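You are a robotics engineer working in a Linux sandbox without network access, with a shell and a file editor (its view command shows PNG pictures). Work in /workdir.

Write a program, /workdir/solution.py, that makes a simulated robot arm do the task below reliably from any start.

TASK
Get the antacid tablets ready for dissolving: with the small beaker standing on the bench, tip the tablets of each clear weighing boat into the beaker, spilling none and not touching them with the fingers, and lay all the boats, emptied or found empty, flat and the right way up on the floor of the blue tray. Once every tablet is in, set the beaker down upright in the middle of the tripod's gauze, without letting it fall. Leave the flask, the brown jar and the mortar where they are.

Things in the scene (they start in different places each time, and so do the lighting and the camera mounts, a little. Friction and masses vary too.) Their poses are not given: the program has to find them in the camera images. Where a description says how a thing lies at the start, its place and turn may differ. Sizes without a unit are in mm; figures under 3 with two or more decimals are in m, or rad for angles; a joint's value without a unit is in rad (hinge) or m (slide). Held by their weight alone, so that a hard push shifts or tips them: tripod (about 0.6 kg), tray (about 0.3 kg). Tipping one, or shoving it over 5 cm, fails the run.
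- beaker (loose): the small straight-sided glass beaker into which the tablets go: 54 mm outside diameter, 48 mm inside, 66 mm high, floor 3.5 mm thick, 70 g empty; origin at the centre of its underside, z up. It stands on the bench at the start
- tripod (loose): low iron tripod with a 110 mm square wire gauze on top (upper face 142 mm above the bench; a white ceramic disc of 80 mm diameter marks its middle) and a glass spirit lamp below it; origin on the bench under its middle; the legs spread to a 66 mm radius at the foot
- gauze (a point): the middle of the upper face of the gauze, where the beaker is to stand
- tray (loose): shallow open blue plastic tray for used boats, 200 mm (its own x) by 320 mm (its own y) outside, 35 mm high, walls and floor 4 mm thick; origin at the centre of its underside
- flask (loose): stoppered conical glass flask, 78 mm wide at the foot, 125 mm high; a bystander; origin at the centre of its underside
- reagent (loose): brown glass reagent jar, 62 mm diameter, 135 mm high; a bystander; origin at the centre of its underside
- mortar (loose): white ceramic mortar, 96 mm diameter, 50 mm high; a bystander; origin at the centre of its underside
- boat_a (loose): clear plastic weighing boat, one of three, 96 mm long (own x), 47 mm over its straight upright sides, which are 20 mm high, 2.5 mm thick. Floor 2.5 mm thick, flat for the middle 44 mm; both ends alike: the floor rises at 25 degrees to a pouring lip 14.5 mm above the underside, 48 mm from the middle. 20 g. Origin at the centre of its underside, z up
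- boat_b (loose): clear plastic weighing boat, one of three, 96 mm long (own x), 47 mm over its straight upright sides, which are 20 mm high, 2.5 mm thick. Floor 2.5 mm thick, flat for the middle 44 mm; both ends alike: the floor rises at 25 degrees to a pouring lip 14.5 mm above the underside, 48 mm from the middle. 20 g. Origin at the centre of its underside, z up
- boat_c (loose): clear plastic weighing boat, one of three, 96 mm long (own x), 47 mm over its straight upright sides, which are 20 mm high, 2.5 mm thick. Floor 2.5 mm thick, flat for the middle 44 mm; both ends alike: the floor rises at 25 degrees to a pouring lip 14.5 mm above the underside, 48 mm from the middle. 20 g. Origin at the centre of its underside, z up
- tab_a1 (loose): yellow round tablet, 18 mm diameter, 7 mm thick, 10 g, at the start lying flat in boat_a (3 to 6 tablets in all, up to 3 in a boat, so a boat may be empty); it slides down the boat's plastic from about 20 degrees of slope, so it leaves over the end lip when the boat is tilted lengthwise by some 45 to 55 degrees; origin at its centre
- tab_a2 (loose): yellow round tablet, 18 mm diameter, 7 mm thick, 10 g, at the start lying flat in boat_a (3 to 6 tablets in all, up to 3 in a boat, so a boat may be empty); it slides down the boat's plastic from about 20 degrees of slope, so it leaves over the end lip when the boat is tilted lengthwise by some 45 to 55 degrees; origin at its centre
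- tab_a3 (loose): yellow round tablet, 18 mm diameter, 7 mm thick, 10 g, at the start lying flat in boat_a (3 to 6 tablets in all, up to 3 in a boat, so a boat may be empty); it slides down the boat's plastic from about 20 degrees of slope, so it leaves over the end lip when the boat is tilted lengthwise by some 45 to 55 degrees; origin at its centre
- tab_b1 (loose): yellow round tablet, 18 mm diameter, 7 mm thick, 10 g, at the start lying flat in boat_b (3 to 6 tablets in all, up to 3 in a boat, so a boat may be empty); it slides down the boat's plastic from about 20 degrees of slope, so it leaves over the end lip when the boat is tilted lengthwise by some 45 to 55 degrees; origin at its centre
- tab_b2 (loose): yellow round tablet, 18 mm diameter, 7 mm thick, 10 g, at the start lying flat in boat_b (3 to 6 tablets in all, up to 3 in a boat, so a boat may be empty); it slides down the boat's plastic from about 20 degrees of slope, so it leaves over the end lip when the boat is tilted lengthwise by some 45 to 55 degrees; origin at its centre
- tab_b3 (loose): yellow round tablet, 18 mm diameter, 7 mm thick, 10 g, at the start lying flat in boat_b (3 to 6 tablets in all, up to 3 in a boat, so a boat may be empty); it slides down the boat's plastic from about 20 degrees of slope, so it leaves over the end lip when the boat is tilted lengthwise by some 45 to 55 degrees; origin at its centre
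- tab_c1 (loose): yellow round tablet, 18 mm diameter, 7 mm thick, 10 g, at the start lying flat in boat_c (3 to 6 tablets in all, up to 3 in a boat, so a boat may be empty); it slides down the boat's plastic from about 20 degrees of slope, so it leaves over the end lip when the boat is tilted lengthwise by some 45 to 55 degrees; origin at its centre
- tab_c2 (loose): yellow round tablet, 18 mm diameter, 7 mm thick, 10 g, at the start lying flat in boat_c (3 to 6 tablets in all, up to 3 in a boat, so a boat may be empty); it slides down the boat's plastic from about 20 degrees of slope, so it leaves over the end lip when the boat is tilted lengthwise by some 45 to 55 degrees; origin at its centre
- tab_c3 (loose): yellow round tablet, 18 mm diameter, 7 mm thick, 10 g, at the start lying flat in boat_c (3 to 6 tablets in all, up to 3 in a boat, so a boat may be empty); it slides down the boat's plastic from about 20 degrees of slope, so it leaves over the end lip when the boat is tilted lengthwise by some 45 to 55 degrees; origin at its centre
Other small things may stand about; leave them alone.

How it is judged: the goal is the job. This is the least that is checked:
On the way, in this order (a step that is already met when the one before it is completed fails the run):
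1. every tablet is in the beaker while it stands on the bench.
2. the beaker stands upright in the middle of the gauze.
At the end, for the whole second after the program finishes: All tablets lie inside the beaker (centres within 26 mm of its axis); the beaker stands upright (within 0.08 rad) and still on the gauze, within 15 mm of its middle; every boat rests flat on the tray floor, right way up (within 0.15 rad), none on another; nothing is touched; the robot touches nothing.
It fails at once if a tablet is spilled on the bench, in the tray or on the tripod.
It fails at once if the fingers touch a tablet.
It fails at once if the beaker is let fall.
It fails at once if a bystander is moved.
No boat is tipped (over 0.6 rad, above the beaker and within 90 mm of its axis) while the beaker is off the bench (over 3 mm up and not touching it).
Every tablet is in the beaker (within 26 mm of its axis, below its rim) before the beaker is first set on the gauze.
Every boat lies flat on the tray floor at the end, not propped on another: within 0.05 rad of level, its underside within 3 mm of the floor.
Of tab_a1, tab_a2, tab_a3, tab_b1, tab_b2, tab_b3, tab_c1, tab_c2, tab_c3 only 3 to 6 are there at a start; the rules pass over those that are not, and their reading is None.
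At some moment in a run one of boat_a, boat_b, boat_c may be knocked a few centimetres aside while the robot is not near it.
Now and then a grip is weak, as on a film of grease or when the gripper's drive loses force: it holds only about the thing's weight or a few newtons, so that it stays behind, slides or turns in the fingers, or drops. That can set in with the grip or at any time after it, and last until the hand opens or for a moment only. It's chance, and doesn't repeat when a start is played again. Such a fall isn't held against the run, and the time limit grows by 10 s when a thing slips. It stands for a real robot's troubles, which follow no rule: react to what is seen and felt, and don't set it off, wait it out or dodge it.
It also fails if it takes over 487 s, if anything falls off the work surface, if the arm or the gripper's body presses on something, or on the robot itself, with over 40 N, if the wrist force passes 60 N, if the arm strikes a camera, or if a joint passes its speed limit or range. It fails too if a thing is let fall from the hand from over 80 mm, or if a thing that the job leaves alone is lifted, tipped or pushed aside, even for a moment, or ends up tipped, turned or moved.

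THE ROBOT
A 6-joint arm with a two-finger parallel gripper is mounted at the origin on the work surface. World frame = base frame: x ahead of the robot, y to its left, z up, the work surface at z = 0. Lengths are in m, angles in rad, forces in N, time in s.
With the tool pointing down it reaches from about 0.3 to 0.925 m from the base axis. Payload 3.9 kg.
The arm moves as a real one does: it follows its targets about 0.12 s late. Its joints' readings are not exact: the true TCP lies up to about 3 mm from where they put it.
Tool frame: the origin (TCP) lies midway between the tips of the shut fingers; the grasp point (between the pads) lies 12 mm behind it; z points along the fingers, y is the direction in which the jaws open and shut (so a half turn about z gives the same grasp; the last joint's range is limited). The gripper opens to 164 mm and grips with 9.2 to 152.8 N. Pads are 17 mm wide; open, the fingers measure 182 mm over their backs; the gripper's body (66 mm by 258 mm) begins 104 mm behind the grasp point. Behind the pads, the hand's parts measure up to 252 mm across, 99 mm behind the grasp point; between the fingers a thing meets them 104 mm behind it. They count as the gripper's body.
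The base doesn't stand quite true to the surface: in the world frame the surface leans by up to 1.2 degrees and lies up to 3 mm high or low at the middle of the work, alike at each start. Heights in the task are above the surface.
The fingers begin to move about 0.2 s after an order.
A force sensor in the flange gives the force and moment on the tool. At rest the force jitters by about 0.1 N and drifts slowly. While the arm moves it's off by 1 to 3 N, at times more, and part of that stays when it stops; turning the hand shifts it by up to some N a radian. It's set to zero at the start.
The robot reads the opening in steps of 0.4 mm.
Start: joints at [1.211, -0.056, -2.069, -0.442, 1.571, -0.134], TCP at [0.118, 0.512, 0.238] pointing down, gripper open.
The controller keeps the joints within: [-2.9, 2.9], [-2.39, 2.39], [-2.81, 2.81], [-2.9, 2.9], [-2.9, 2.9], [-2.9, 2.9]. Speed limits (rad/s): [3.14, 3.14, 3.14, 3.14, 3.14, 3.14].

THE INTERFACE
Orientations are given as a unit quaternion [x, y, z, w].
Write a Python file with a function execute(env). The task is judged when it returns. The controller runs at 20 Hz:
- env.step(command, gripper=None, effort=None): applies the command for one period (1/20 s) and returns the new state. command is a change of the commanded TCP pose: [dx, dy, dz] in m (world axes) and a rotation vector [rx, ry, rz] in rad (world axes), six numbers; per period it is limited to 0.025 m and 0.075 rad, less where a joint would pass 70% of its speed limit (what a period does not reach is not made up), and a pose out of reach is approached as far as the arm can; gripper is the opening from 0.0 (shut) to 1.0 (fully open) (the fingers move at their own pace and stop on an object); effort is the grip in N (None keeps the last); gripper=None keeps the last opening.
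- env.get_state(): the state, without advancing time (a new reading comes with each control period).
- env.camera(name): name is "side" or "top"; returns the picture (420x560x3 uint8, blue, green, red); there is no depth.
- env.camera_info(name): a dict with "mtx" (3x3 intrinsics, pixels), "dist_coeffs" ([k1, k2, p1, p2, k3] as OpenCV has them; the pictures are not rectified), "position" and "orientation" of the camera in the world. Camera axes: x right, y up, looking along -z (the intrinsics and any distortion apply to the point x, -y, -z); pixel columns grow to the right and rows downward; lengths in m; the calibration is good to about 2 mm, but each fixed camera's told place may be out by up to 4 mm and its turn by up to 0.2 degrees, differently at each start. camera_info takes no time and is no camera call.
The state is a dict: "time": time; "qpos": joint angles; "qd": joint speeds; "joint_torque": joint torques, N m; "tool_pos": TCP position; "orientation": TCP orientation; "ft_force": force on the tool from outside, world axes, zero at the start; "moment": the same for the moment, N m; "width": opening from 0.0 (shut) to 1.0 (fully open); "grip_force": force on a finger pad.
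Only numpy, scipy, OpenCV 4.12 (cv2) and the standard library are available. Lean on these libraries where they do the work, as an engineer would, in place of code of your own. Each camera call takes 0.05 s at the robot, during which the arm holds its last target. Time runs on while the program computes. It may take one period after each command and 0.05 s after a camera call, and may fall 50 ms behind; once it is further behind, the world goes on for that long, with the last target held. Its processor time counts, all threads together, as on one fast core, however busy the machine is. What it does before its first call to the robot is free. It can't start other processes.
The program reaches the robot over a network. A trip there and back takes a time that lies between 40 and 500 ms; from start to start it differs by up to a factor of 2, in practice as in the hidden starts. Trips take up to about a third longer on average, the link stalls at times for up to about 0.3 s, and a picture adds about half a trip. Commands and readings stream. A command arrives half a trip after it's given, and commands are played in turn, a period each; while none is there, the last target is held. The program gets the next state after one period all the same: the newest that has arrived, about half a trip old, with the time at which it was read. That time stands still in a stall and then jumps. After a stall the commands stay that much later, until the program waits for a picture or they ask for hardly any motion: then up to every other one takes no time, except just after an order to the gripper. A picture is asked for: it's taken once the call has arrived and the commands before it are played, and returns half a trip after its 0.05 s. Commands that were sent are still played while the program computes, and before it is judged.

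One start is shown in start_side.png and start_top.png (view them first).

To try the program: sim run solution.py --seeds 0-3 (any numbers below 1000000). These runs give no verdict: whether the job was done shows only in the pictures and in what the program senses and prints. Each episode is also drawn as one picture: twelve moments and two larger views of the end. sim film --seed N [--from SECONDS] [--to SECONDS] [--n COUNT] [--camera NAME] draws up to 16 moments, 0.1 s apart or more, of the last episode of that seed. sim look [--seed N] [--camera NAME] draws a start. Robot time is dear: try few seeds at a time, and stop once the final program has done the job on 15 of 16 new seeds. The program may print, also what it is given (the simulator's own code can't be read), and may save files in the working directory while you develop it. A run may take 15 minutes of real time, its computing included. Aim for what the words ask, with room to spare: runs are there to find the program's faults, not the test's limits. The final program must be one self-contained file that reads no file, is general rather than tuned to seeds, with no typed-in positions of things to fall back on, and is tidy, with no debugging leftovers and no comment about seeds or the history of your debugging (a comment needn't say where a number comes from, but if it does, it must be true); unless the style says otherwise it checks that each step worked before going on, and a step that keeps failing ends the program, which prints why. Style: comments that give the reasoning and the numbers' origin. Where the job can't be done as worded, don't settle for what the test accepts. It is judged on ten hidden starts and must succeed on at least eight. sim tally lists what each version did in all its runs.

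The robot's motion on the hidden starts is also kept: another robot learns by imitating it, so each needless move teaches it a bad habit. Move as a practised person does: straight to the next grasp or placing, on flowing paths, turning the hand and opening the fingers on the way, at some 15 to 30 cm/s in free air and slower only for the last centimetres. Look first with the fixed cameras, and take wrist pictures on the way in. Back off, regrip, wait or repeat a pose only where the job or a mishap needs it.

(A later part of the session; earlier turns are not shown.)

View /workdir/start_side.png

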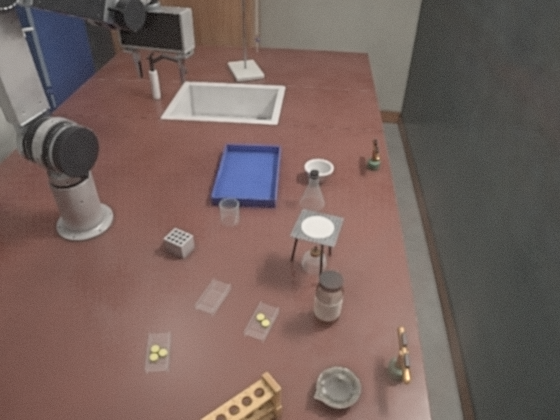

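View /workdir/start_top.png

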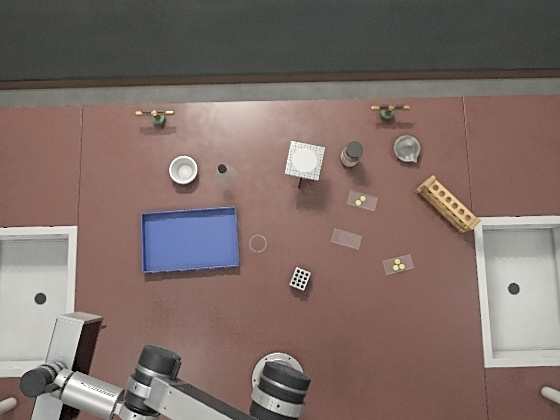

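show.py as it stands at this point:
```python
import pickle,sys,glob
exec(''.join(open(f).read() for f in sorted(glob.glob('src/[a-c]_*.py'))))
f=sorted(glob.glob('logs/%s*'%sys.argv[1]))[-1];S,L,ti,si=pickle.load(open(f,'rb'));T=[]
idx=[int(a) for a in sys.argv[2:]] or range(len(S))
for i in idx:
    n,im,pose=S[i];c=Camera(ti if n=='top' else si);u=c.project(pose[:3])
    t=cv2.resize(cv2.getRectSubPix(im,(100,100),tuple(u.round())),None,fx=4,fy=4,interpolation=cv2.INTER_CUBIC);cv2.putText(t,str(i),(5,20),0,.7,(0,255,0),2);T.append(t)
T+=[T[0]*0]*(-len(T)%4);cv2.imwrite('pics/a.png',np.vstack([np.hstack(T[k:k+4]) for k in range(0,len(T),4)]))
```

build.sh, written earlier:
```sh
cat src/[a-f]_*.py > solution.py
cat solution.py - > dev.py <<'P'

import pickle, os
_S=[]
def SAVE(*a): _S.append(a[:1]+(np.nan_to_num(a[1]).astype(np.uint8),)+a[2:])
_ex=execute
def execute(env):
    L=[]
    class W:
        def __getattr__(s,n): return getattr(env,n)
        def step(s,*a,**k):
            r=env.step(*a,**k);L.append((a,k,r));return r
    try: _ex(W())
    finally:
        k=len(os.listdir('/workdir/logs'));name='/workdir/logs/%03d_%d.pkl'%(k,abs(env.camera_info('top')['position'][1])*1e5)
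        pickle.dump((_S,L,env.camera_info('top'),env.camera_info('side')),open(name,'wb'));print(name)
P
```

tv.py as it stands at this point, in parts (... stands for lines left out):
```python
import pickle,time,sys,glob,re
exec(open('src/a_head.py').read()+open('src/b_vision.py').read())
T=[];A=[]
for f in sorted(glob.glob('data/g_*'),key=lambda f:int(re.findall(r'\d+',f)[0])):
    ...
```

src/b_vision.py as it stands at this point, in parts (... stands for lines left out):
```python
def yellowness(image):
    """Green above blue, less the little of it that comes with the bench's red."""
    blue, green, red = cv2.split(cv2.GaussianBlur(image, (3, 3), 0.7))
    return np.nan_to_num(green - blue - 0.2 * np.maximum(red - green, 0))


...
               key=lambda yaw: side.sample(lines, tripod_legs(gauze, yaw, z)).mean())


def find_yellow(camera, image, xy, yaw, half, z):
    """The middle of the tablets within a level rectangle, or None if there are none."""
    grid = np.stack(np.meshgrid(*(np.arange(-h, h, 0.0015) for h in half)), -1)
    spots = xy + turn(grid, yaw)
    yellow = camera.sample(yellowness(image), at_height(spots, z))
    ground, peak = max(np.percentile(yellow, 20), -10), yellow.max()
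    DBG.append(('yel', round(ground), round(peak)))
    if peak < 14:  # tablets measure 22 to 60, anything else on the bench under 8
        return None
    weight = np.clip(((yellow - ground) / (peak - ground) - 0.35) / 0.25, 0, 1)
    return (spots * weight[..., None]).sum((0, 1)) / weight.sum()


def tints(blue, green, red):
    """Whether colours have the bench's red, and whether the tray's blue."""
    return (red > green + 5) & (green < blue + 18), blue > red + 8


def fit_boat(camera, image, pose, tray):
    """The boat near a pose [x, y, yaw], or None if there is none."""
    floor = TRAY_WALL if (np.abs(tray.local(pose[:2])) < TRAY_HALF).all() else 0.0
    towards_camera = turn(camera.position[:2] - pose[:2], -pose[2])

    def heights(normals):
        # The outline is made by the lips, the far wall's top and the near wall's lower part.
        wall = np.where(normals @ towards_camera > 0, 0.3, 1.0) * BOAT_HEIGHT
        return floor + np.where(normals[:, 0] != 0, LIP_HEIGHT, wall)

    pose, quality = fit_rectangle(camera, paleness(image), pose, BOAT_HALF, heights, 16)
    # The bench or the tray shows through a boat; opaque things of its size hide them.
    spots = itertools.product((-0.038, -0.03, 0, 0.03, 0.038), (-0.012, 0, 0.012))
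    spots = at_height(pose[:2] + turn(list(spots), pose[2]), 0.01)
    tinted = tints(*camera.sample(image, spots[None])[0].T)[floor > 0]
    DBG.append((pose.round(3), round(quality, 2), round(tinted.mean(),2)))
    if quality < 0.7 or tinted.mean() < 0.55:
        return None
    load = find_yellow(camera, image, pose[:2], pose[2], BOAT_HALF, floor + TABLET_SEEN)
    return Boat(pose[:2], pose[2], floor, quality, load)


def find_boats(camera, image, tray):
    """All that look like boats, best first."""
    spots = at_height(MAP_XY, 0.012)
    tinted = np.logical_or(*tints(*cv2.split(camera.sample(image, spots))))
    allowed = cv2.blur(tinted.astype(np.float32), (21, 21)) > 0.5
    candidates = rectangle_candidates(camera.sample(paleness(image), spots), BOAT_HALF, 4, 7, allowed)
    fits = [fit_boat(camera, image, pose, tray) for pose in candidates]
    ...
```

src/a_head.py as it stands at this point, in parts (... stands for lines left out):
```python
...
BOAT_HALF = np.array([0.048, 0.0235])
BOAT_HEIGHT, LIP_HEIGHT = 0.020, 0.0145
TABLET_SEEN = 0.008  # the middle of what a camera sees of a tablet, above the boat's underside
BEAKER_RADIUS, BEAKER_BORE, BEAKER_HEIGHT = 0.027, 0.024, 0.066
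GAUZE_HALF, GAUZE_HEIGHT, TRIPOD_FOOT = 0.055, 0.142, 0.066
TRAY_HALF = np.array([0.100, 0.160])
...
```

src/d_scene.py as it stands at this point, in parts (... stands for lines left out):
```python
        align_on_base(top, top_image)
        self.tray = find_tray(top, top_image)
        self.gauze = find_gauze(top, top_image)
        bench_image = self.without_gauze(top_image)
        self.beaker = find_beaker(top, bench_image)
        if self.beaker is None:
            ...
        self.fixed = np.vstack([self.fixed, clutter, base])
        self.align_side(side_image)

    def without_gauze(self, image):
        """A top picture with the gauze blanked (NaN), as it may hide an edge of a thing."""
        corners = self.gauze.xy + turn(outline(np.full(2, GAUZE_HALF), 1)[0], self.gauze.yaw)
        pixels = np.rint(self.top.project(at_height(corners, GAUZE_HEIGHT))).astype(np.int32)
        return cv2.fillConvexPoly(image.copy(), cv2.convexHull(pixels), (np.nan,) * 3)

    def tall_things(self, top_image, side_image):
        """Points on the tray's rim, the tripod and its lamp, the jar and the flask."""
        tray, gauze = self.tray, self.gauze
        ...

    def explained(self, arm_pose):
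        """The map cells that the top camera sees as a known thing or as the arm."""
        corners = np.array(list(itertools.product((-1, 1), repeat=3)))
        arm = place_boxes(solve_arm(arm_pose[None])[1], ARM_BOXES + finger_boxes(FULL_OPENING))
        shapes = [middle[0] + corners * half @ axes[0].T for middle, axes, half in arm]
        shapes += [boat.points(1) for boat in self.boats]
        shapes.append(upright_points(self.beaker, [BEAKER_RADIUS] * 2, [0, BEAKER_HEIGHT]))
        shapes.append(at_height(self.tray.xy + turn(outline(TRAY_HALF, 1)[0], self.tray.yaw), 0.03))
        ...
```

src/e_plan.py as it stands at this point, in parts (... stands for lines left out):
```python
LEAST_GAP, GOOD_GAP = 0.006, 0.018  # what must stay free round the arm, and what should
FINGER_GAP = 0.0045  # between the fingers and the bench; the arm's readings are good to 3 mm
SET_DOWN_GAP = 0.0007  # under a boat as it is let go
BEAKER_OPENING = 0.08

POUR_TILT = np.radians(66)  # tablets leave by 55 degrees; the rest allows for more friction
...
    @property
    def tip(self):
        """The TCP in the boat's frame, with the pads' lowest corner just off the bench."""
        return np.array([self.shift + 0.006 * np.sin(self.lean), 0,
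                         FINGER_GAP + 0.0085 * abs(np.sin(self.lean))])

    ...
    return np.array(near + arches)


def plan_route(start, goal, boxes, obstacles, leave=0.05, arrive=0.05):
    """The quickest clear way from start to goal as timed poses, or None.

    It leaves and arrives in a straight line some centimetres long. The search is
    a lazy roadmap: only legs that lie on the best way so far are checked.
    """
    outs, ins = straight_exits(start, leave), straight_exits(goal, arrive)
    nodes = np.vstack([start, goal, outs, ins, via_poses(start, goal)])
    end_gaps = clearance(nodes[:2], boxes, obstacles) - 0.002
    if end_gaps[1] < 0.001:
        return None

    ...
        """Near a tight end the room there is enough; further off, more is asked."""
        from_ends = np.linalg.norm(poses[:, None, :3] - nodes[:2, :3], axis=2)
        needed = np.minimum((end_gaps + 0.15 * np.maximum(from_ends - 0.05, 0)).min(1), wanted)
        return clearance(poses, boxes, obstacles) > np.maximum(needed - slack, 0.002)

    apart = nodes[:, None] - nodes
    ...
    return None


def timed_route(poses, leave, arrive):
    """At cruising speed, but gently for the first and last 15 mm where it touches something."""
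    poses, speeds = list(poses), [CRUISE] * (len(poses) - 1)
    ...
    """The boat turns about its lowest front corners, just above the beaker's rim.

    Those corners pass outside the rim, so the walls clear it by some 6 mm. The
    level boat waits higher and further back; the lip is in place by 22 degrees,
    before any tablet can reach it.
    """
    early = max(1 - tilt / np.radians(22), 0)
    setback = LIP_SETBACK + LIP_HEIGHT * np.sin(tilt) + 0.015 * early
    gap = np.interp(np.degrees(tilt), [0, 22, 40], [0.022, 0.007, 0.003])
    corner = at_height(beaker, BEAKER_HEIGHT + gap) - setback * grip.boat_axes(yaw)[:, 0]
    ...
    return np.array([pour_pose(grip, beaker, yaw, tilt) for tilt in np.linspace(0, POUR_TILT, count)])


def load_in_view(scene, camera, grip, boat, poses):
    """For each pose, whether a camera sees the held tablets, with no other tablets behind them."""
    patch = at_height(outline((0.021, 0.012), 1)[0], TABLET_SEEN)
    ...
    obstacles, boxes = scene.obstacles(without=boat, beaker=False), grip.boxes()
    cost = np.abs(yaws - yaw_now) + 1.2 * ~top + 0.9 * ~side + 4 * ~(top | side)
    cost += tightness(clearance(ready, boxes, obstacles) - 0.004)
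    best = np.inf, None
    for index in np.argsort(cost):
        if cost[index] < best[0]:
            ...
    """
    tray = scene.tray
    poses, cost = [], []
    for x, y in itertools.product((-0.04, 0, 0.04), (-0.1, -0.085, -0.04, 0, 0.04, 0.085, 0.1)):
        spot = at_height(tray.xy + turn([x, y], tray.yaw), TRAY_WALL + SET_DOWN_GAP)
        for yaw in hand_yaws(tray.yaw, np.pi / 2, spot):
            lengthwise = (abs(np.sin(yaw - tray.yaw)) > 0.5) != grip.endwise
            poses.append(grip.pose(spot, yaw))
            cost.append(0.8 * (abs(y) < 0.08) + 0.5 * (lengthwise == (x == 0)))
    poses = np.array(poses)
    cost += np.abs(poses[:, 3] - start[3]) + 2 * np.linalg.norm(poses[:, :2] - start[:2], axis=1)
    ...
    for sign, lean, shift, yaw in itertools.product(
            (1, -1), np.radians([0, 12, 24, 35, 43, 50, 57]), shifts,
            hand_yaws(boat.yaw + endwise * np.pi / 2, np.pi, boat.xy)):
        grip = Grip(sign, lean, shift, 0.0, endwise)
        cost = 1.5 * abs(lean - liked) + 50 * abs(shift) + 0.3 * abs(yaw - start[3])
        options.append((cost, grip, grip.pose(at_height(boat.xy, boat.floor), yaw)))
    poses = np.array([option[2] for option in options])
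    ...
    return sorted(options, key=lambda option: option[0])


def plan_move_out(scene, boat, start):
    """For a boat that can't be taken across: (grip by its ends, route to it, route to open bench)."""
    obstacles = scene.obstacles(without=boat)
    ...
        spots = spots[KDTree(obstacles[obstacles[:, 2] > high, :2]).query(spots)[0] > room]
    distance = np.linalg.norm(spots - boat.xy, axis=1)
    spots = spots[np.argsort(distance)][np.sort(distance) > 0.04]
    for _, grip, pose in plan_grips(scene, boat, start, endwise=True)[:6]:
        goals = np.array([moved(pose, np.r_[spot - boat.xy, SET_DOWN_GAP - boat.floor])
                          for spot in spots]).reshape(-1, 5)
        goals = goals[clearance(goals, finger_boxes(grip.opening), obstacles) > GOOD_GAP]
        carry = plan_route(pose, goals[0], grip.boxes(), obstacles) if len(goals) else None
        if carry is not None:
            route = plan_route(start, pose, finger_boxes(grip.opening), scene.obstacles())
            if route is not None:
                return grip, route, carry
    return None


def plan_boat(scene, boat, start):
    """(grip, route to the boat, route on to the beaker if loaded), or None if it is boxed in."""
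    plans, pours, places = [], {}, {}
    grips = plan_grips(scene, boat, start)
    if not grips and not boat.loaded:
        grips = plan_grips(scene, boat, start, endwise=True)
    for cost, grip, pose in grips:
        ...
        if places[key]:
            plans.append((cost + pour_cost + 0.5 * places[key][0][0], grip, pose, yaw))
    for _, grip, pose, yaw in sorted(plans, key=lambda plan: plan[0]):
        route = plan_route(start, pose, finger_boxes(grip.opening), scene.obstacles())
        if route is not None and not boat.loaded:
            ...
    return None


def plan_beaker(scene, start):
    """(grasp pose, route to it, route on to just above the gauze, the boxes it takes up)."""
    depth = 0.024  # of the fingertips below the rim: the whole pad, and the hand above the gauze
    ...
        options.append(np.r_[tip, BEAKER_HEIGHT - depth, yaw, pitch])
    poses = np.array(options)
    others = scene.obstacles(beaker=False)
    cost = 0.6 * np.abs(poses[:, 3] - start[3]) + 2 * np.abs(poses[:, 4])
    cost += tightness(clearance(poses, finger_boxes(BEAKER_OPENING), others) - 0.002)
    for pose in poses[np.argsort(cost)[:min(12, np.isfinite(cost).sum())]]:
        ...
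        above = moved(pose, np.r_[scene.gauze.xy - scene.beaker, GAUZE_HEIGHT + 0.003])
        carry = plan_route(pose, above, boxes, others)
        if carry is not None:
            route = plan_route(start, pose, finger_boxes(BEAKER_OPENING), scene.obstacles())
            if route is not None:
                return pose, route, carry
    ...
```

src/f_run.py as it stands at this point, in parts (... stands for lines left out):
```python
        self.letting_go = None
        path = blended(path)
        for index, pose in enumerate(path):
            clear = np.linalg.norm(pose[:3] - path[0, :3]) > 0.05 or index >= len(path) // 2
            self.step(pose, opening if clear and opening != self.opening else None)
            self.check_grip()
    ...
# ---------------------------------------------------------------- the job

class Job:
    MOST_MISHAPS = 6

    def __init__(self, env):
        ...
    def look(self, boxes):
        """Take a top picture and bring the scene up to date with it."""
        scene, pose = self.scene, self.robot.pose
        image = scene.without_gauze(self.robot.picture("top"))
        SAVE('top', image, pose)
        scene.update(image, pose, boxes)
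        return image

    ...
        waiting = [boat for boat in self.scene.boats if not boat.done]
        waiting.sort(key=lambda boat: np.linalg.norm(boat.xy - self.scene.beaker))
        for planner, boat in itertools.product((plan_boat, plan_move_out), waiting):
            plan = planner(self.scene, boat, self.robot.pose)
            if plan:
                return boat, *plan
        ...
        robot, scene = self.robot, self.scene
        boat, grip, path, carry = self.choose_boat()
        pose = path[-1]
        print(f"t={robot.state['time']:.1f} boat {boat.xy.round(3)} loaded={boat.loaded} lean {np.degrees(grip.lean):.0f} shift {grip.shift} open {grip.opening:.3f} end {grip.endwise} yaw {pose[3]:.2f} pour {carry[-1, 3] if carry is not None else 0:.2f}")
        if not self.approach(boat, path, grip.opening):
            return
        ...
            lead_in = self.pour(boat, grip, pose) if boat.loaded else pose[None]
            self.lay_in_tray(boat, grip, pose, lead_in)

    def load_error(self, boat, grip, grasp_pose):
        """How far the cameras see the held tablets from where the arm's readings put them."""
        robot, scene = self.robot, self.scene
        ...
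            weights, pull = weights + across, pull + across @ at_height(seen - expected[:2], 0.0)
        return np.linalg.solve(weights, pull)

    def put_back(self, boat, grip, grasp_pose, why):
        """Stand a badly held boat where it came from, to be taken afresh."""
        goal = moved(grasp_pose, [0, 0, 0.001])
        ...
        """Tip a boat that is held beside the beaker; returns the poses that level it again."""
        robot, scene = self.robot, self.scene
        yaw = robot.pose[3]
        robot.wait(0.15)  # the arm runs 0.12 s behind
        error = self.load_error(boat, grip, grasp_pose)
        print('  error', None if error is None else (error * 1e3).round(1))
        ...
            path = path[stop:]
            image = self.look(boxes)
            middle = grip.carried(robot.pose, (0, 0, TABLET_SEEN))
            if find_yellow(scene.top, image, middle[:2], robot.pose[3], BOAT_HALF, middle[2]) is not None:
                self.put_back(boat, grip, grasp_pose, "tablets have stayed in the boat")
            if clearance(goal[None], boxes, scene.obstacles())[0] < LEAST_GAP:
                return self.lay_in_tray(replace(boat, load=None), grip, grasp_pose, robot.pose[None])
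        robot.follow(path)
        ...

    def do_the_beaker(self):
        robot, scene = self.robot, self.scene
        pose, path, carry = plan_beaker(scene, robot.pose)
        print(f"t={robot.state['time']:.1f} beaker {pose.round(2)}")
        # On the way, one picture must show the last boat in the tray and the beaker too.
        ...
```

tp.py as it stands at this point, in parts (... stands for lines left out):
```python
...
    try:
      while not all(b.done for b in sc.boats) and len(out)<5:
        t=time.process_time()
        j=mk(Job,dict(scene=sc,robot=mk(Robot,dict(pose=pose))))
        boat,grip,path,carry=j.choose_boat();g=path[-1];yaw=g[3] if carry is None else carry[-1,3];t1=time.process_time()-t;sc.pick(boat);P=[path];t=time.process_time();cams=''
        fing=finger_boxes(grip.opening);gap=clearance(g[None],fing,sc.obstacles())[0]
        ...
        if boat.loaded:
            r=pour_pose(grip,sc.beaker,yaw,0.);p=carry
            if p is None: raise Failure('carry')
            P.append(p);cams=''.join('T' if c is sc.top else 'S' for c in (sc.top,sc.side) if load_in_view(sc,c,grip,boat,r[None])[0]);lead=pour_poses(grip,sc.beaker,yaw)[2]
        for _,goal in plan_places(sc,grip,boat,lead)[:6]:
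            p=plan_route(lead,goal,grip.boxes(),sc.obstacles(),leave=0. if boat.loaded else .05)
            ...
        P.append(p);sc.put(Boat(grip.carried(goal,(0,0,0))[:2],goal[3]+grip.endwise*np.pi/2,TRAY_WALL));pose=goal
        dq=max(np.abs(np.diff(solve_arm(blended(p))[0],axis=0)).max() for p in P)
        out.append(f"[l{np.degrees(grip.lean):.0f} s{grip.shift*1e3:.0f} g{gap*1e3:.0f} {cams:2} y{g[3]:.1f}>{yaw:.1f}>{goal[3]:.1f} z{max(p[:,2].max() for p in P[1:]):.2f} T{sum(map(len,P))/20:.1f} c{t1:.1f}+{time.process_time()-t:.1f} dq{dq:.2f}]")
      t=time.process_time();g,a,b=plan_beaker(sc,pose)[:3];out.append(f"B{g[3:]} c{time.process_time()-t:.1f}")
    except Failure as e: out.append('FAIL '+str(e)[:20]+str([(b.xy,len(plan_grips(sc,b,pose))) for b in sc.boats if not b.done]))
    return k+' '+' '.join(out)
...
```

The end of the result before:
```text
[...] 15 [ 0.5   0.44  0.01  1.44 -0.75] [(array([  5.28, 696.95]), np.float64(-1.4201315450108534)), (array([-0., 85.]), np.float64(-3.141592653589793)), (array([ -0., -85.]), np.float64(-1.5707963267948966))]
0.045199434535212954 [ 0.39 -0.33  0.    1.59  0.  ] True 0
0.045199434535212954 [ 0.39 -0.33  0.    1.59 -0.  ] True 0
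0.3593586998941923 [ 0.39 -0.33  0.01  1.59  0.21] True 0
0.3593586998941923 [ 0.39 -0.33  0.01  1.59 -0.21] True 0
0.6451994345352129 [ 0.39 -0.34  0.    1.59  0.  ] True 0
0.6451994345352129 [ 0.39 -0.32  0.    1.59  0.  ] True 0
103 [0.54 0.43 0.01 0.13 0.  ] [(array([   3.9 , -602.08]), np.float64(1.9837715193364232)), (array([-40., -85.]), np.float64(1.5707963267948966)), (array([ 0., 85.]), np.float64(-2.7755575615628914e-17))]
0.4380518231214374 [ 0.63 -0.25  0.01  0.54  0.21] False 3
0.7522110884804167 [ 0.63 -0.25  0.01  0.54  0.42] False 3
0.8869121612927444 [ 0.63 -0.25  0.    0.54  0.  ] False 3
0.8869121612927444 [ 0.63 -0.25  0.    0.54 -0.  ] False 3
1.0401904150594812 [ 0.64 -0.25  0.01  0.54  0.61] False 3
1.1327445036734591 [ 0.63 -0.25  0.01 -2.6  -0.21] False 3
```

```bash
cd /workdir; python3 - <<'E'
s=open('src/b_vision.py').read()
s=s.replace("    return np.nan_to_num(green - blue - 0.2 * np.maximum(red - green, 0))","    return green - blue - 0.2 * np.maximum(red - green, 0)")
a=s.index("def find_yellow");b=s.index("def tints")
s=s[:a]+'''def find_yellow(camera, image, xy, yaw, half, z):
    """The middle of the tablets within a level rectangle, or None if there are none."""
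    grid = np.stack(np.meshgrid(*(np.arange(-h, h, 0.0015) for h in half)), -1)
    spots = xy + turn(grid, yaw)
    yellow = camera.sample(yellowness(image), at_height(spots, z))
    spots, yellow = spots[~np.isnan(yellow)], yellow[~np.isnan(yellow)]
    if not len(yellow):
        return None
    ground, peak = np.percentile(yellow, 20), yellow.max()
    DBG.append(('yel', round(ground), round(peak)))
    # On the bench tablets measure 22 to 60 and all else under 8. Colours are blurred in
    # the pictures, so against the tray's blue (-45) a tablet only just reaches 0.
    if peak < (14 if ground > -15 else 0.2 * ground):
        return None
    weight = np.clip(((yellow - ground) / (peak - ground) - 0.35) / 0.25, 0, 1)
    return weight @ spots / weight.sum()


def boat_edge_heights(camera, pose, normals):
    """The outline is made by the lips, the far wall's top and the near wall's lower part."""
    near = turn(normals, pose[2]) @ (camera.position[:2] - pose[:2]) > 0
    return np.where(normals[:, 0] != 0, LIP_HEIGHT, np.where(near, 0.3, 1.0) * BOAT_HEIGHT)


def fit_held_boat(camera, image, middle, yaw):
    """How far the front of a level boat is seen from where its middle would put it, or None."""
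    points, normals = outline(BOAT_HALF, 0.003)
    front = (points[:, 0] > 0.012) & (np.abs(points) < BOAT_HALF - 0.003).any(1)
    points, normals = points[front], normals[front]
    z = middle[2] + boat_edge_heights(camera, np.r_[middle[:2], yaw], normals)
    pale, lip = paleness(image), normals[:, 0] > 0

    def fit(shift, scale):
        edge = at_height(middle[:2] + shift + turn(points, yaw), z)
        return np.nan_to_num(np.tanh(edge_contrast(camera, pale, edge, turn(normals, yaw)) / scale))

    grid = itertools.product(np.arange(-0.009, 0.01, 0.003), repeat=2)
    start = max(map(np.array, grid), key=lambda shift: fit(shift, 30).sum())
    shift, _ = maximise(lambda shift: fit(shift, 30).mean(), start, [0.001, 0.001])
    found = fit(shift, 8)
    print('  held fit', (shift * 1e3).round(1), round(found[lip].mean(), 2), round(found[~lip].mean(), 2))
    return shift if found[lip].mean() > 0.5 and found[~lip].mean() > 0.25 else None


'''+s[b:]
a=s.index("    towards_camera = turn(");b=s.index("    # The bench or the tray shows")
s=s[:a]+'''    pose, quality = fit_rectangle(camera, paleness(image), pose, BOAT_HALF,
                                  lambda normals: floor + boat_edge_heights(camera, pose, normals), 16)
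'''+s[b:]
s=s.replace("load = find_yellow(camera, image, pose[:2], pose[2], BOAT_HALF, floor + TABLET_SEEN)","half = TABLET_FIELD if floor else BOAT_HALF\n    load = find_yellow(camera, image, pose[:2], pose[2], half, floor + TABLET_SEEN)")
open('src/b_vision.py','w').write(s)
s=open('src/a_head.py').read()
s=s.replace("BEAKER_RADIUS, BEAKER_BORE, BEAKER_HEIGHT = 0.027, 0.024, 0.066","TABLET_FIELD = (0.040, 0.013)  # half size of where the tablets' middles can be in a boat\nBEAKER_RADIUS, BEAKER_HEIGHT = 0.027, 0.066")
open('src/a_head.py','w').write(s)

s=open('src/c_arm.py').read()
s+='''

def box_corners(pose, boxes):
    """The eight corners of each of the arm's boxes and the given ones."""
    signs = np.array(list(itertools.product((-1, 1), repeat=3)))
    placed = place_boxes(solve_arm(pose[None])[1], ARM_BOXES + boxes)
    return [middle[0] + signs * half @ axes[0].T for middle, axes, half in placed]
'''
open('src/c_arm.py','w').write(s)
s=open('src/d_scene.py').read()
a=s.index("    def without_gauze");b=s.index("    def tall_things")
s=s[:a]+'''    def blanked(self, image, shapes=()):
        """A top picture with NaN where the gauze, or other convex shapes, hide the bench."""
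        corners = self.gauze.xy + turn(outline(np.full(2, GAUZE_HALF), 1)[0], self.gauze.yaw)
        image = image.copy()
        for shape in (at_height(corners, GAUZE_HEIGHT), *shapes):
            pixels = np.rint(self.top.project(shape)).astype(np.int32)
            cv2.fillConvexPoly(image, cv2.convexHull(pixels), (np.nan,) * 3)
        return image

'''+s[b:]
s=s.replace("self.without_gauze(","self.blanked(")
a=s.index("        corners = np.array(list(itertools");b=s.index("        shapes += [boat.points(1)")
s=s[:a]+"        shapes = box_corners(arm_pose, finger_boxes(FULL_OPENING))\n"+s[b:]
open('src/d_scene.py','w').write(s)

s=open('src/e_plan.py').read()
s=s.replace("+ 0.015 * early","+ 0.027 * early").replace("0.006 * np.sin(self.lean)","0.008 * np.sin(self.lean)")
s=s.replace("level boat waits higher and further back; the lip","level boat waits higher and further back, clear of the rim in the top picture;\n    the lip")
a=s.index("def load_in_view");b=s.index("    best = np.inf, None")
s=s[:a]+'''def front_in_view(scene, grip, poses):
    """For each pose, whether the top camera sees the front of the held boat."""
    front = at_height(outline((0.014, 0.022), 1)[0] + [0.04, 0], LIP_HEIGHT)
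    return in_view(scene.top, poses, np.array([grip.carried(pose, front) for pose in poses]))


def plan_pour(scene, grip, boat, yaw_now):
    """(cost, hand yaw) of the best side to pour from."""
    yaws = hand_yaws(0.0, np.radians(15), scene.beaker)
    ready = np.array([pour_pose(grip, scene.beaker, yaw, 0.0) for yaw in yaws])
    obstacles, boxes = scene.obstacles(without=boat, beaker=False), grip.boxes()
    cost = np.abs(yaws - yaw_now) + 4 * ~front_in_view(scene, grip, ready)
    cost += tightness(clearance(ready, boxes, obstacles) - 0.004)
'''+s[b:]
s=s.replace("(-0.1, -0.085, -0.04, 0, 0.04, 0.085, 0.1))","(-0.09, -0.07, -0.03, 0, 0.03, 0.07, 0.09))").replace("0.8 * (abs(y) < 0.08) + 0.5 * (lengthwise == (x == 0))","1.2 * (abs(y) < 0.08) + (3.0 * (x == 0) if lengthwise else 0.3 * (x != 0))")
s=s.replace("def plan_route(start, goal, boxes, obstacles, leave=0.05, arrive=0.05):","def plan_route(start, goal, boxes, obstacles, leave=0.05, arrive=0.05, first_boxes=None):")
s=s.replace("    a lazy roadmap: only legs that lie on the best way so far are checked.\n","    a lazy roadmap: only legs that lie on the best way so far are checked.\n    first_boxes are the fingers as they are until they have left the start.\n")
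s=s.replace("    end_gaps = clearance(nodes[:2], boxes, obstacles) - 0.002\n",'''
    def gaps(poses):
        gap = clearance(poses, boxes, obstacles)
        early = np.linalg.norm(poses[:, :3] - start[:3], axis=1) < OPEN_AFTER
        if first_boxes and early.any():
            gap[early] = clearance(poses[early], first_boxes, obstacles)
        return gap

    end_gaps = gaps(nodes[:2]) - 0.002
''').replace("return clearance(poses, boxes, obstacles) > np.maximum(needed","return gaps(poses) > np.maximum(needed")
s=s.replace("BEAKER_OPENING = 0.08","OPEN_AFTER = 0.05  # the fingers take their next opening this far from where they let go\nBEAKER_OPENING = 0.08")
s=s.replace("def timed_route(",'''def plan_reach(scene, hand, goal, opening, **ends):
    """A route for the empty hand, whose fingers go to an opening on the way."""
    return plan_route(hand.pose, goal, finger_boxes(opening), scene.obstacles(),
                      first_boxes=finger_boxes(hand.opening), **ends)


def timed_route(''')
s=s.replace("plan_route(start, pose, finger_boxes(grip.opening), scene.obstacles())","plan_reach(scene, hand, pose, grip.opening)").replace("plan_route(start, pose, finger_boxes(BEAKER_OPENING), scene.obstacles())","plan_reach(scene, hand, pose, BEAKER_OPENING)")
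s=s.replace("def plan_move_out(scene, boat, start)","def plan_move_out(scene, boat, hand)").replace("def plan_boat(scene, boat, start)","def plan_boat(scene, boat, hand)").replace("def plan_beaker(scene, start)","def plan_beaker(scene, hand)")
s=s.replace("plan_grips(scene, boat, start, endwise=True)","plan_grips(scene, boat, hand.pose, endwise=True)").replace("= plan_grips(scene, boat, start)","= plan_grips(scene, boat, hand.pose)").replace("0.6 * np.abs(poses[:, 3] - start[3])","0.6 * np.abs(poses[:, 3] - hand.pose[3])")
# grip over the centre of mass
s=s.replace("        grip = Grip(sign, lean, shift, 0.0, endwise)\n","        # The tablets are some 40% of the weight; pads over the balance point bear no torque.\n        balance = 0.4 * sign * (boat.load - boat.xy) @ heading(yaw) if boat.loaded else 0.0\n        grip = Grip(sign, lean, shift + balance, 0.0, endwise)\n")
open('src/e_plan.py','w').write(s)

s=open('src/f_run.py').read()
s=s.replace("planner(self.scene, boat, self.robot.pose)","planner(self.scene, boat, self.robot)").replace("plan_beaker(scene, robot.pose)","plan_beaker(scene, robot)").replace("> 0.05 or index","> OPEN_AFTER or index")
s=s.replace('''        image = scene.without_gauze(self.robot.picture("top"))
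        SAVE('top', image, pose)
''','''        image = self.robot.picture("top")
        SAVE('top', image, pose)
        image = scene.blanked(image, box_corners(pose, boxes[:4]))
''')
a=s.index("    def load_error");b=s.index("    def put_back")
s=s[:a]+'''    def held_error(self, boat, grip, grasp_pose):
        """How far the held boat is seen from where the arm's readings put it; None if awry.

        The beaker is seen by the same camera, so correcting by this cancels the
        errors of the camera, the arm and the grasp alike.
        """
        robot, scene = self.robot, self.scene
        if not front_in_view(scene, grip, robot.pose[None])[0]:
            return np.zeros(2)
        robot.wait(0.1)  # the arm runs that much behind
        image = self.look(grip.boxes())
        robot.check_grip()
        scene.update_beaker(image, robot.pose, grip.boxes())
        yaw = robot.pose[3] + (grip.sign < 0) * np.pi
        error = fit_held_boat(scene.top, image, grip.carried(robot.pose, (0, 0, 0)), yaw)
        # Camera and arm agree to about 4 mm; much more means that the boat has slid or turned.
        return error if error is not None and np.linalg.norm(error) < 0.009 else None

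'''+s[b:]
a=s.index("        robot.wait(0.15)");b=s.index("        rates = ")
s=s[:a]+'''        error = self.held_error(boat, grip, grasp_pose)
        if error is None:
            self.put_back(boat, grip, grasp_pose, "the boat has shifted in the fingers")
        poses = moved(pour_poses(grip, scene.beaker, yaw), -error)
'''+s[b:]
s=s.replace("robot.pose[3], BOAT_HALF, middle[2])","robot.pose[3], TABLET_FIELD, middle[2])").replace("            if clearance(goal[None]","            print('  left', DBG[-1])\n            if clearance(goal[None]")
s=s.replace("shift {grip.shift}","shift {grip.shift:.3f}").replace("MOST_MISHAPS = 6","MOST_MISHAPS = 2")
open('src/f_run.py','w').write(s)
s=open('tp.py').read().replace("dict(pose=pose)","dict(pose=pose,opening=.064)").replace("plan_beaker(sc,pose)","plan_beaker(sc,mk(Robot,dict(pose=pose,opening=.064)))")
s=s.replace("''.join('T' if c is sc.top else 'S' for c in (sc.top,sc.side) if load_in_view(sc,c,grip,boat,r[None])[0])","'T' if front_in_view(sc,grip,r[None])[0] else 'BLIND'")
open('tp.py','w').write(s)
E
python3 ts.py >/dev/null; OMP_NUM_THREADS=1 OPENBLAS_NUM_THREADS=1 timeout 600 python3 -u tp.py > tp.out; grep -E "^(15|103)|FAIL|END|BLIND" tp.out; sh build.sh;  sim run dev.py --seeds 0
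```

```text
15 [l24 s2 g20 T  y-0.3>-0.5>-0.1 z0.16 T6.8 c0.4+0.1 dq0.08] [l35 s-2 g20 T  y0.6>1.0>1.4 z0.12 T6.8 c0.6+0.1 dq0.05] [l0 s0 g20    y1.6>1.6>1.4 z0.16 T7.5 c0.3+0.1 dq0.04] B[1.31 0.  ] c0.1
103 [l12 s-0 g19 T  y0.7>1.0>0.1 z0.10 T6.4 c0.4+0.1 dq0.08] [l12 s0 g20    y0.5>0.5>1.7 z0.16 T6.5 c0.3+0.2 dq0.04] [l0 s0 g20    y0.5>0.5>0.1 z0.09 T7.3 c0.3+0.1 dq0.03] B[0. 0.] c0.1
seed 0: ran (75.09 s, 0.98 s of it while the program computed)
  peaks (forces smoothed over 0.04 s; joint_speed as a share of its limit): {'wrist_N': 11.75, 'joint_speed': 0.37}
  printed:
    t=1.1 boat [ 0.526 -0.205] loaded=True lean 35 shift 0.002 open 0.072 end False yaw 1.40 pour 1.57
      look at 0.06 m top
       refit [ 0.53 -0.2 ] (array([-0.2, -2.3]), 1.0, True)
       refit [ 0.65 -0.3 ] (array([0., 0.]), 1.0, False)
       refit [ 0.45 -0.44] (array([ 0., -0.]), 1.0, True)
      grasp t=8.2 w=47.0 F=14.0
       refit [ 0.65 -0.3 ] (array([-0.,  0.]), 1.0, False)
       refit [ 0.45 -0.44] (array([-0., -0.]), 1.0, True)
      beaker refit [-1.4  0.4] 0.44
      held fit [ 2.4 -2.4] 1.0 0.9
       refit [ 0.65 -0.3 ] (array([0., 0.]), 1.0, False)
       refit [ 0.45 -0.44] (array([0., 0.]), 1.0, True)
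      left ('yel', -23, -19)
    t=18.1 boat [ 0.652 -0.299] loaded=False lean 0 shift 0.000 open 0.072 end False yaw -0.20 pour 0.00
      look at 0.25 m top
       refit [ 0.65 -0.3 ] (array([0., 0.]), 1.0, False)
       refit [ 0.45 -0.44] (array([-0.,  0.]), 1.0, True)
       refit [0.42 0.24] (array([2.6, 1.7]), 1.0, False)
      grasp t=24.6 w=47.0 F=14.0
    26 s: the load slipped out of the fingers; looking again
       refit [ 0.45 -0.44] (array([0., 0.]), 1.0, True)
       refit [0.42 0.24] (array([ 0.1, -0.1]), 1.0, False)
      beaker refit [-0.4 -0.8] 0.37
    t=29.1 boat [ 0.651 -0.3  ] loaded=False lean 0 shift 0.000 open 0.072 end False yaw -0.20 pour 0.00
      look at 0.22 m top
       refit [0.42 0.24] (array([0., 0.]), 1.0, False)
       refit [ 0.65 -0.3 ] (array([ 0.8, -0.1]), 1.0, False)
      grasp t=34.7 w=47.0 F=14.0
    t=39.0 boat [ 0.455 -0.435] loaded=True lean 35 shift -0.002 open 0.072 end False yaw 1.00 pour 1.57
      look at 0.07 m top
       refit [ 0.45 -0.44] (array([-1.7, -0.6]), 1.0, True)
       refit [0.42 0.24] (array([0., 0.]), 1.0, False)
       refit [0.4  0.42] (array([2.1, 3.5]), 0.99, False)
      grasp t=46.3 w=47.0 F=14.0
      beaker refit [-1.4  0.4] 0.31
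      held fit [ 2.4 -2.3] 1.0 1.0
       refit [0.42 0.24] (array([1.1, 0.2]), 1.0, False)
      left ('yel', -24, -21)
    t=57.1 beaker [0.45 0.08 0.04 1.05 0.  ]
      last look 2 [False, True, False, True]
       refit [0.41 0.43] (array([0., 0.]), 0.99, False)
      beaker refit [-1.7 -2.5] 0.41
    60 s: a boat or the beaker has moved; looking again
      beaker refit [0.4 0.4] 0.47
    t=62.5 beaker [0.44 0.08 0.04 1.05 0.  ]
      last look 2 [False, True, False, True]
       refit [0.41 0.43] (array([0., 0.]), 0.99, False)
      beaker refit [-0.6  1.5] 0.42
      grasp t=67.0 w=53.5 F=16.0
      touch 35 [-0.7 -0.9 -0.6  0.2  1.2  2.5]
      on gauze [ 6.3 -3.5]
    Done: the tablets are in the beaker, the beaker on the gauze, the boats in the tray.
    /workdir/logs/001_2082.pkl
seed 0 drawn, picture: /workdir/pics/film_22_0.png
1 run
```

View /workdir/pics/film_22_0.png

```bash
cd /workdir; python3 show.py 001; sim film --seed 0 --from 12.5 --to 16 --n 12
```

View /workdir/pics/a.png

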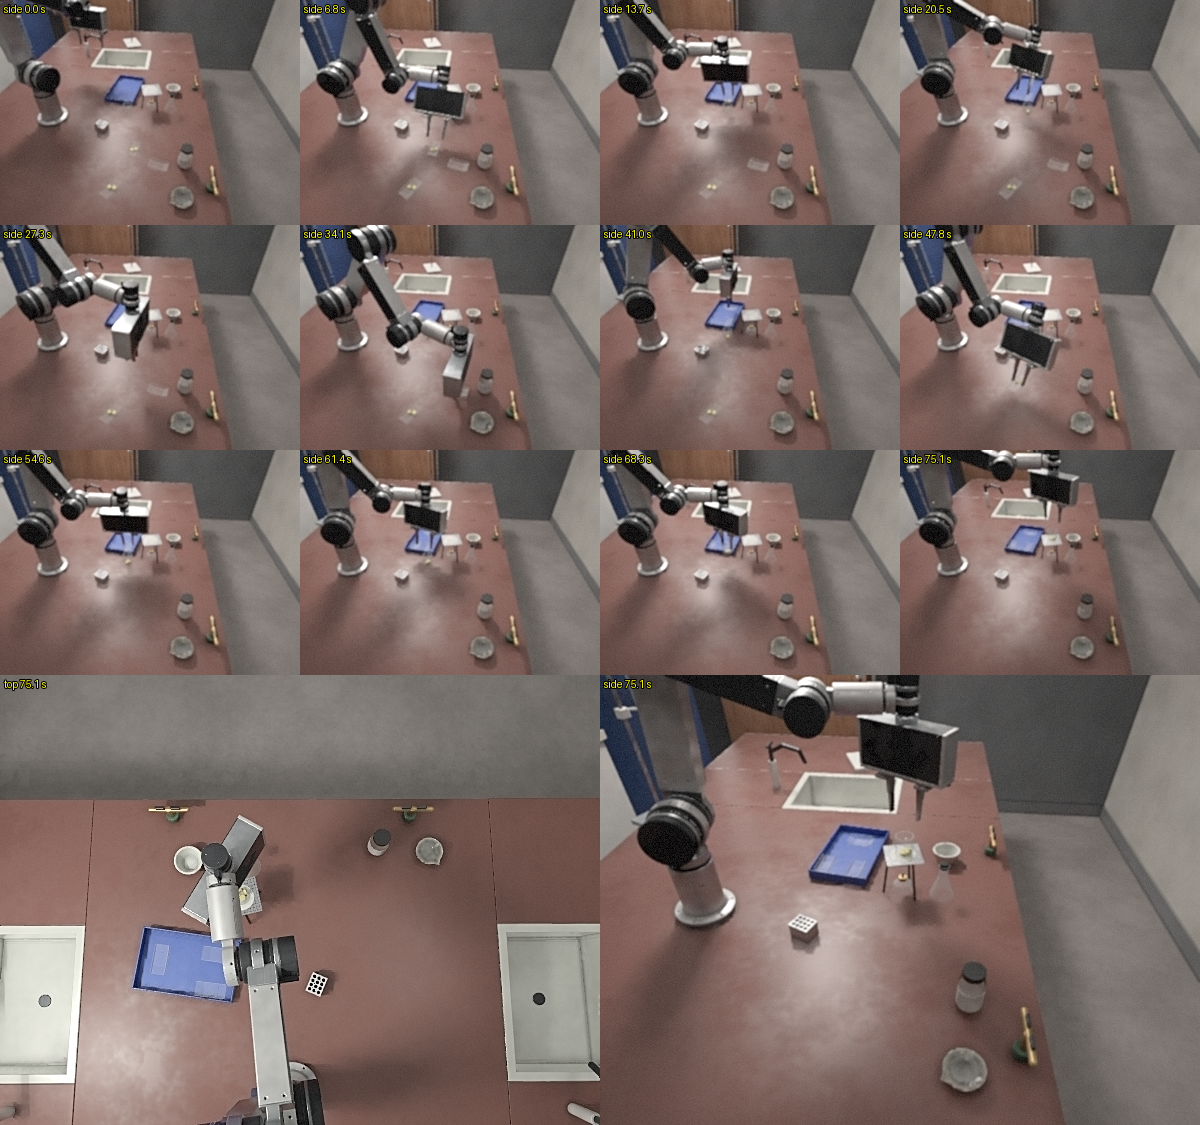

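```text
picture: /workdir/pics/part_0_0.png
```

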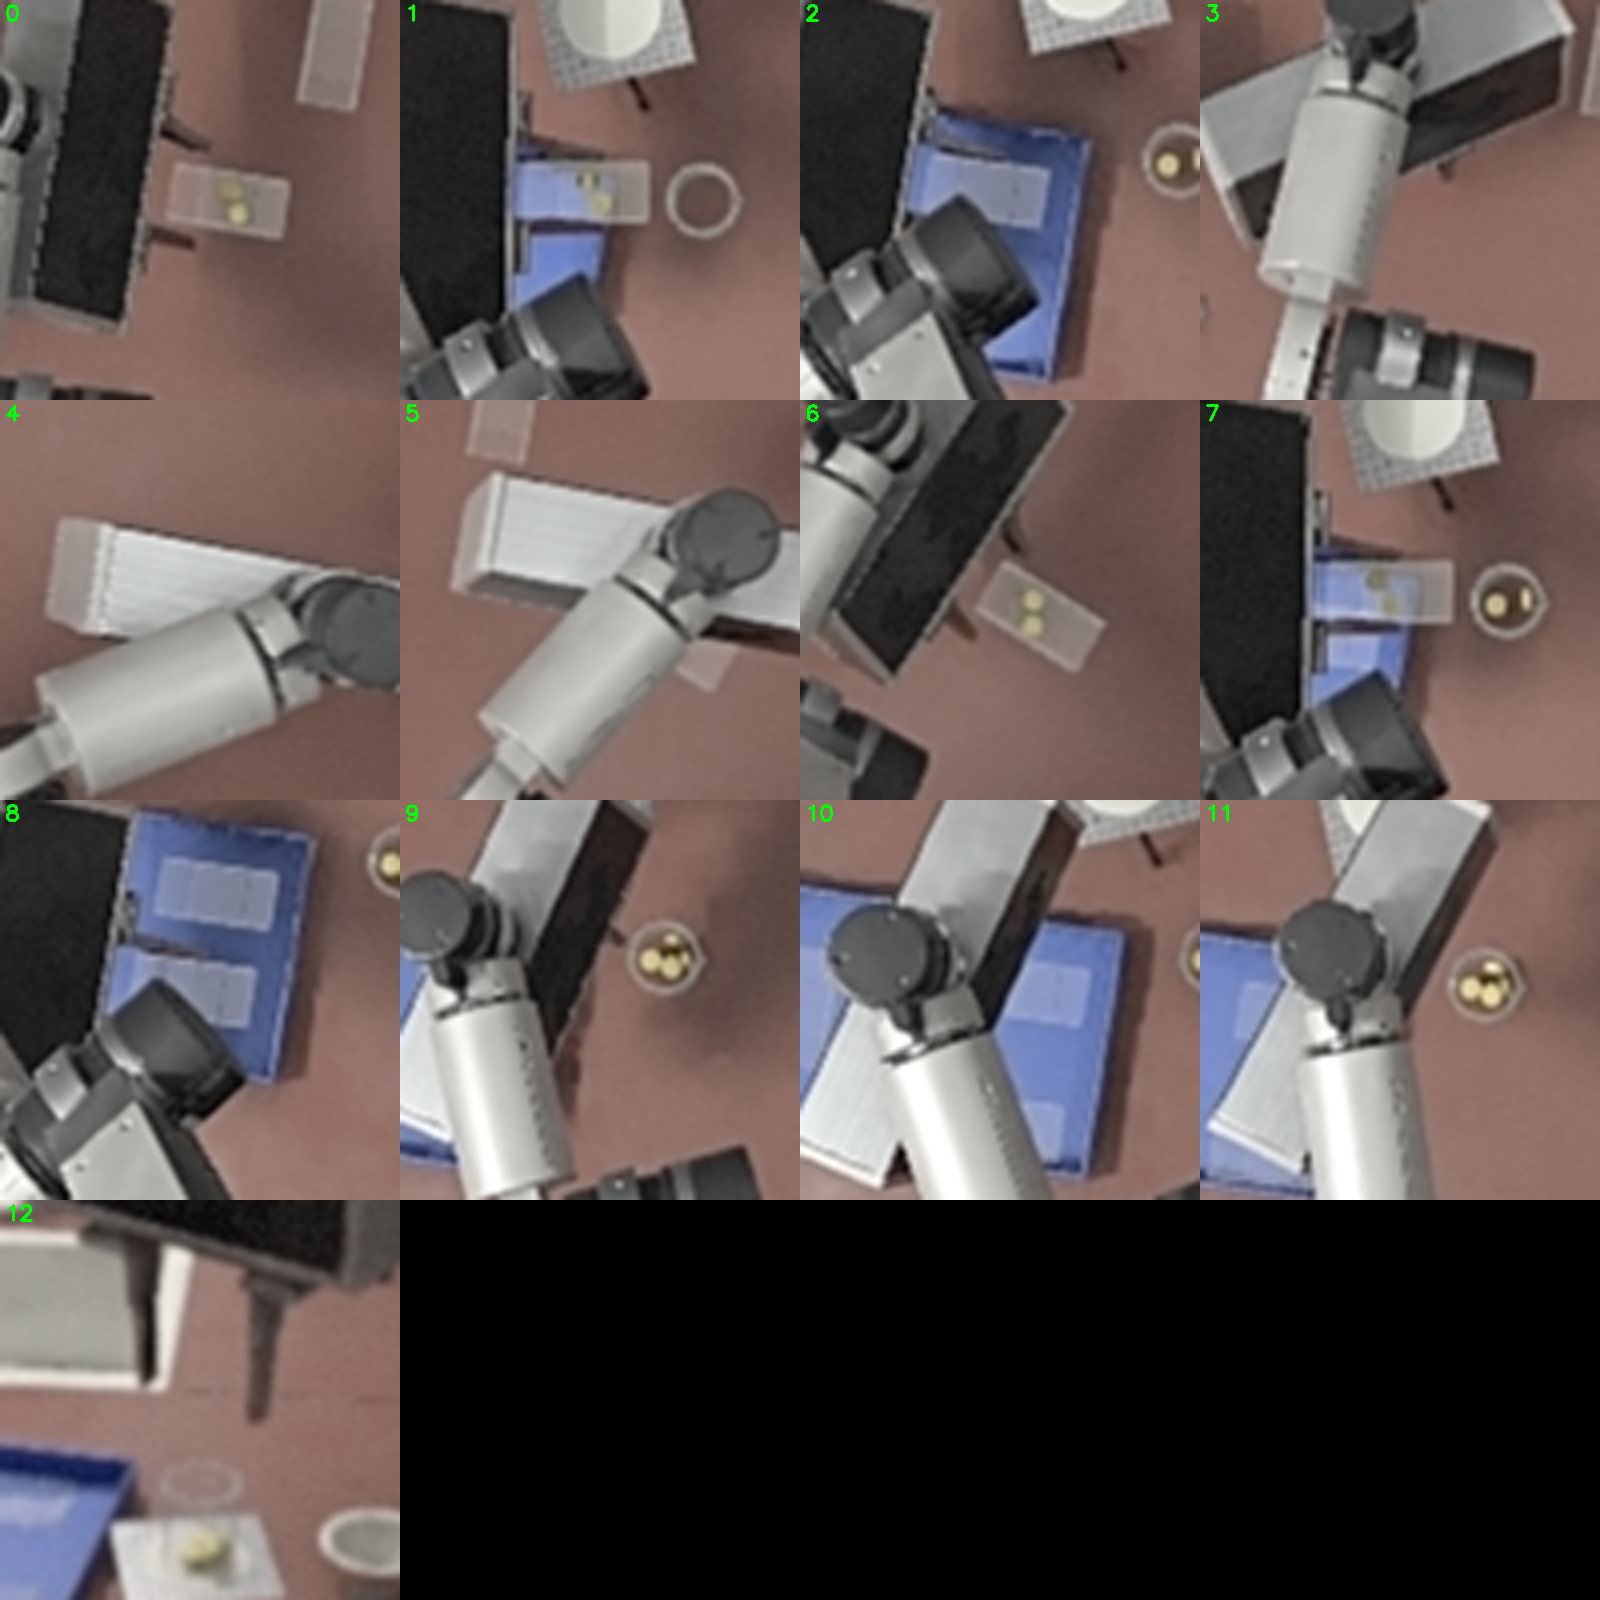

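View /workdir/pics/part_0_0.png

```bash
cd /workdir; cat > plot.py <<'E'
import pickle,sys,glob,numpy as np,cv2
rows=[]
for a in sys.argv[1:]:
    S,L,ti,si=pickle.load(open(sorted(glob.glob('logs/%s*'%a))[-1],'rb'))
    t=np.array([r['time'] for _,_,r in L]);P=np.array([r['tool_pos'] for _,_,r in L]);k=np.r_[True,np.diff(t)>0]
    t=t[k];P=P[k];v=np.r_[0,np.linalg.norm(np.diff(P,axis=0),axis=1)/np.diff(t)]
    g=lambda n:np.array([r[n] for _,_,r in L])[k]
    im=np.full((330,1800,3),255,np.uint8);sx=1780/max(t[-1],60)
    for s in range(0,int(t[-1]),5):cv2.line(im,(int(s*sx),0),(int(s*sx),330),(220,220,220));cv2.putText(im,str(s),(int(s*sx),12),0,.4,(0,0,0))
    for y,c in ((v*700,(0,0,0)),(P[:,2]*1000,(255,0,0)),(g('width')*164,(0,160,0)),(g('grip_force')*3,(0,200,200)),(np.linalg.norm(g('ft_force'),axis=1)*5,(0,0,255))):
        cv2.polylines(im,[np.c_[t*sx,310-y].astype(np.int32)],False,c,1,cv2.LINE_AA)
    rows.append(im)
cv2.imwrite('pics/b.png',np.vstack(rows))
E
python3 plot.py 001
```

View /workdir/pics/b.png

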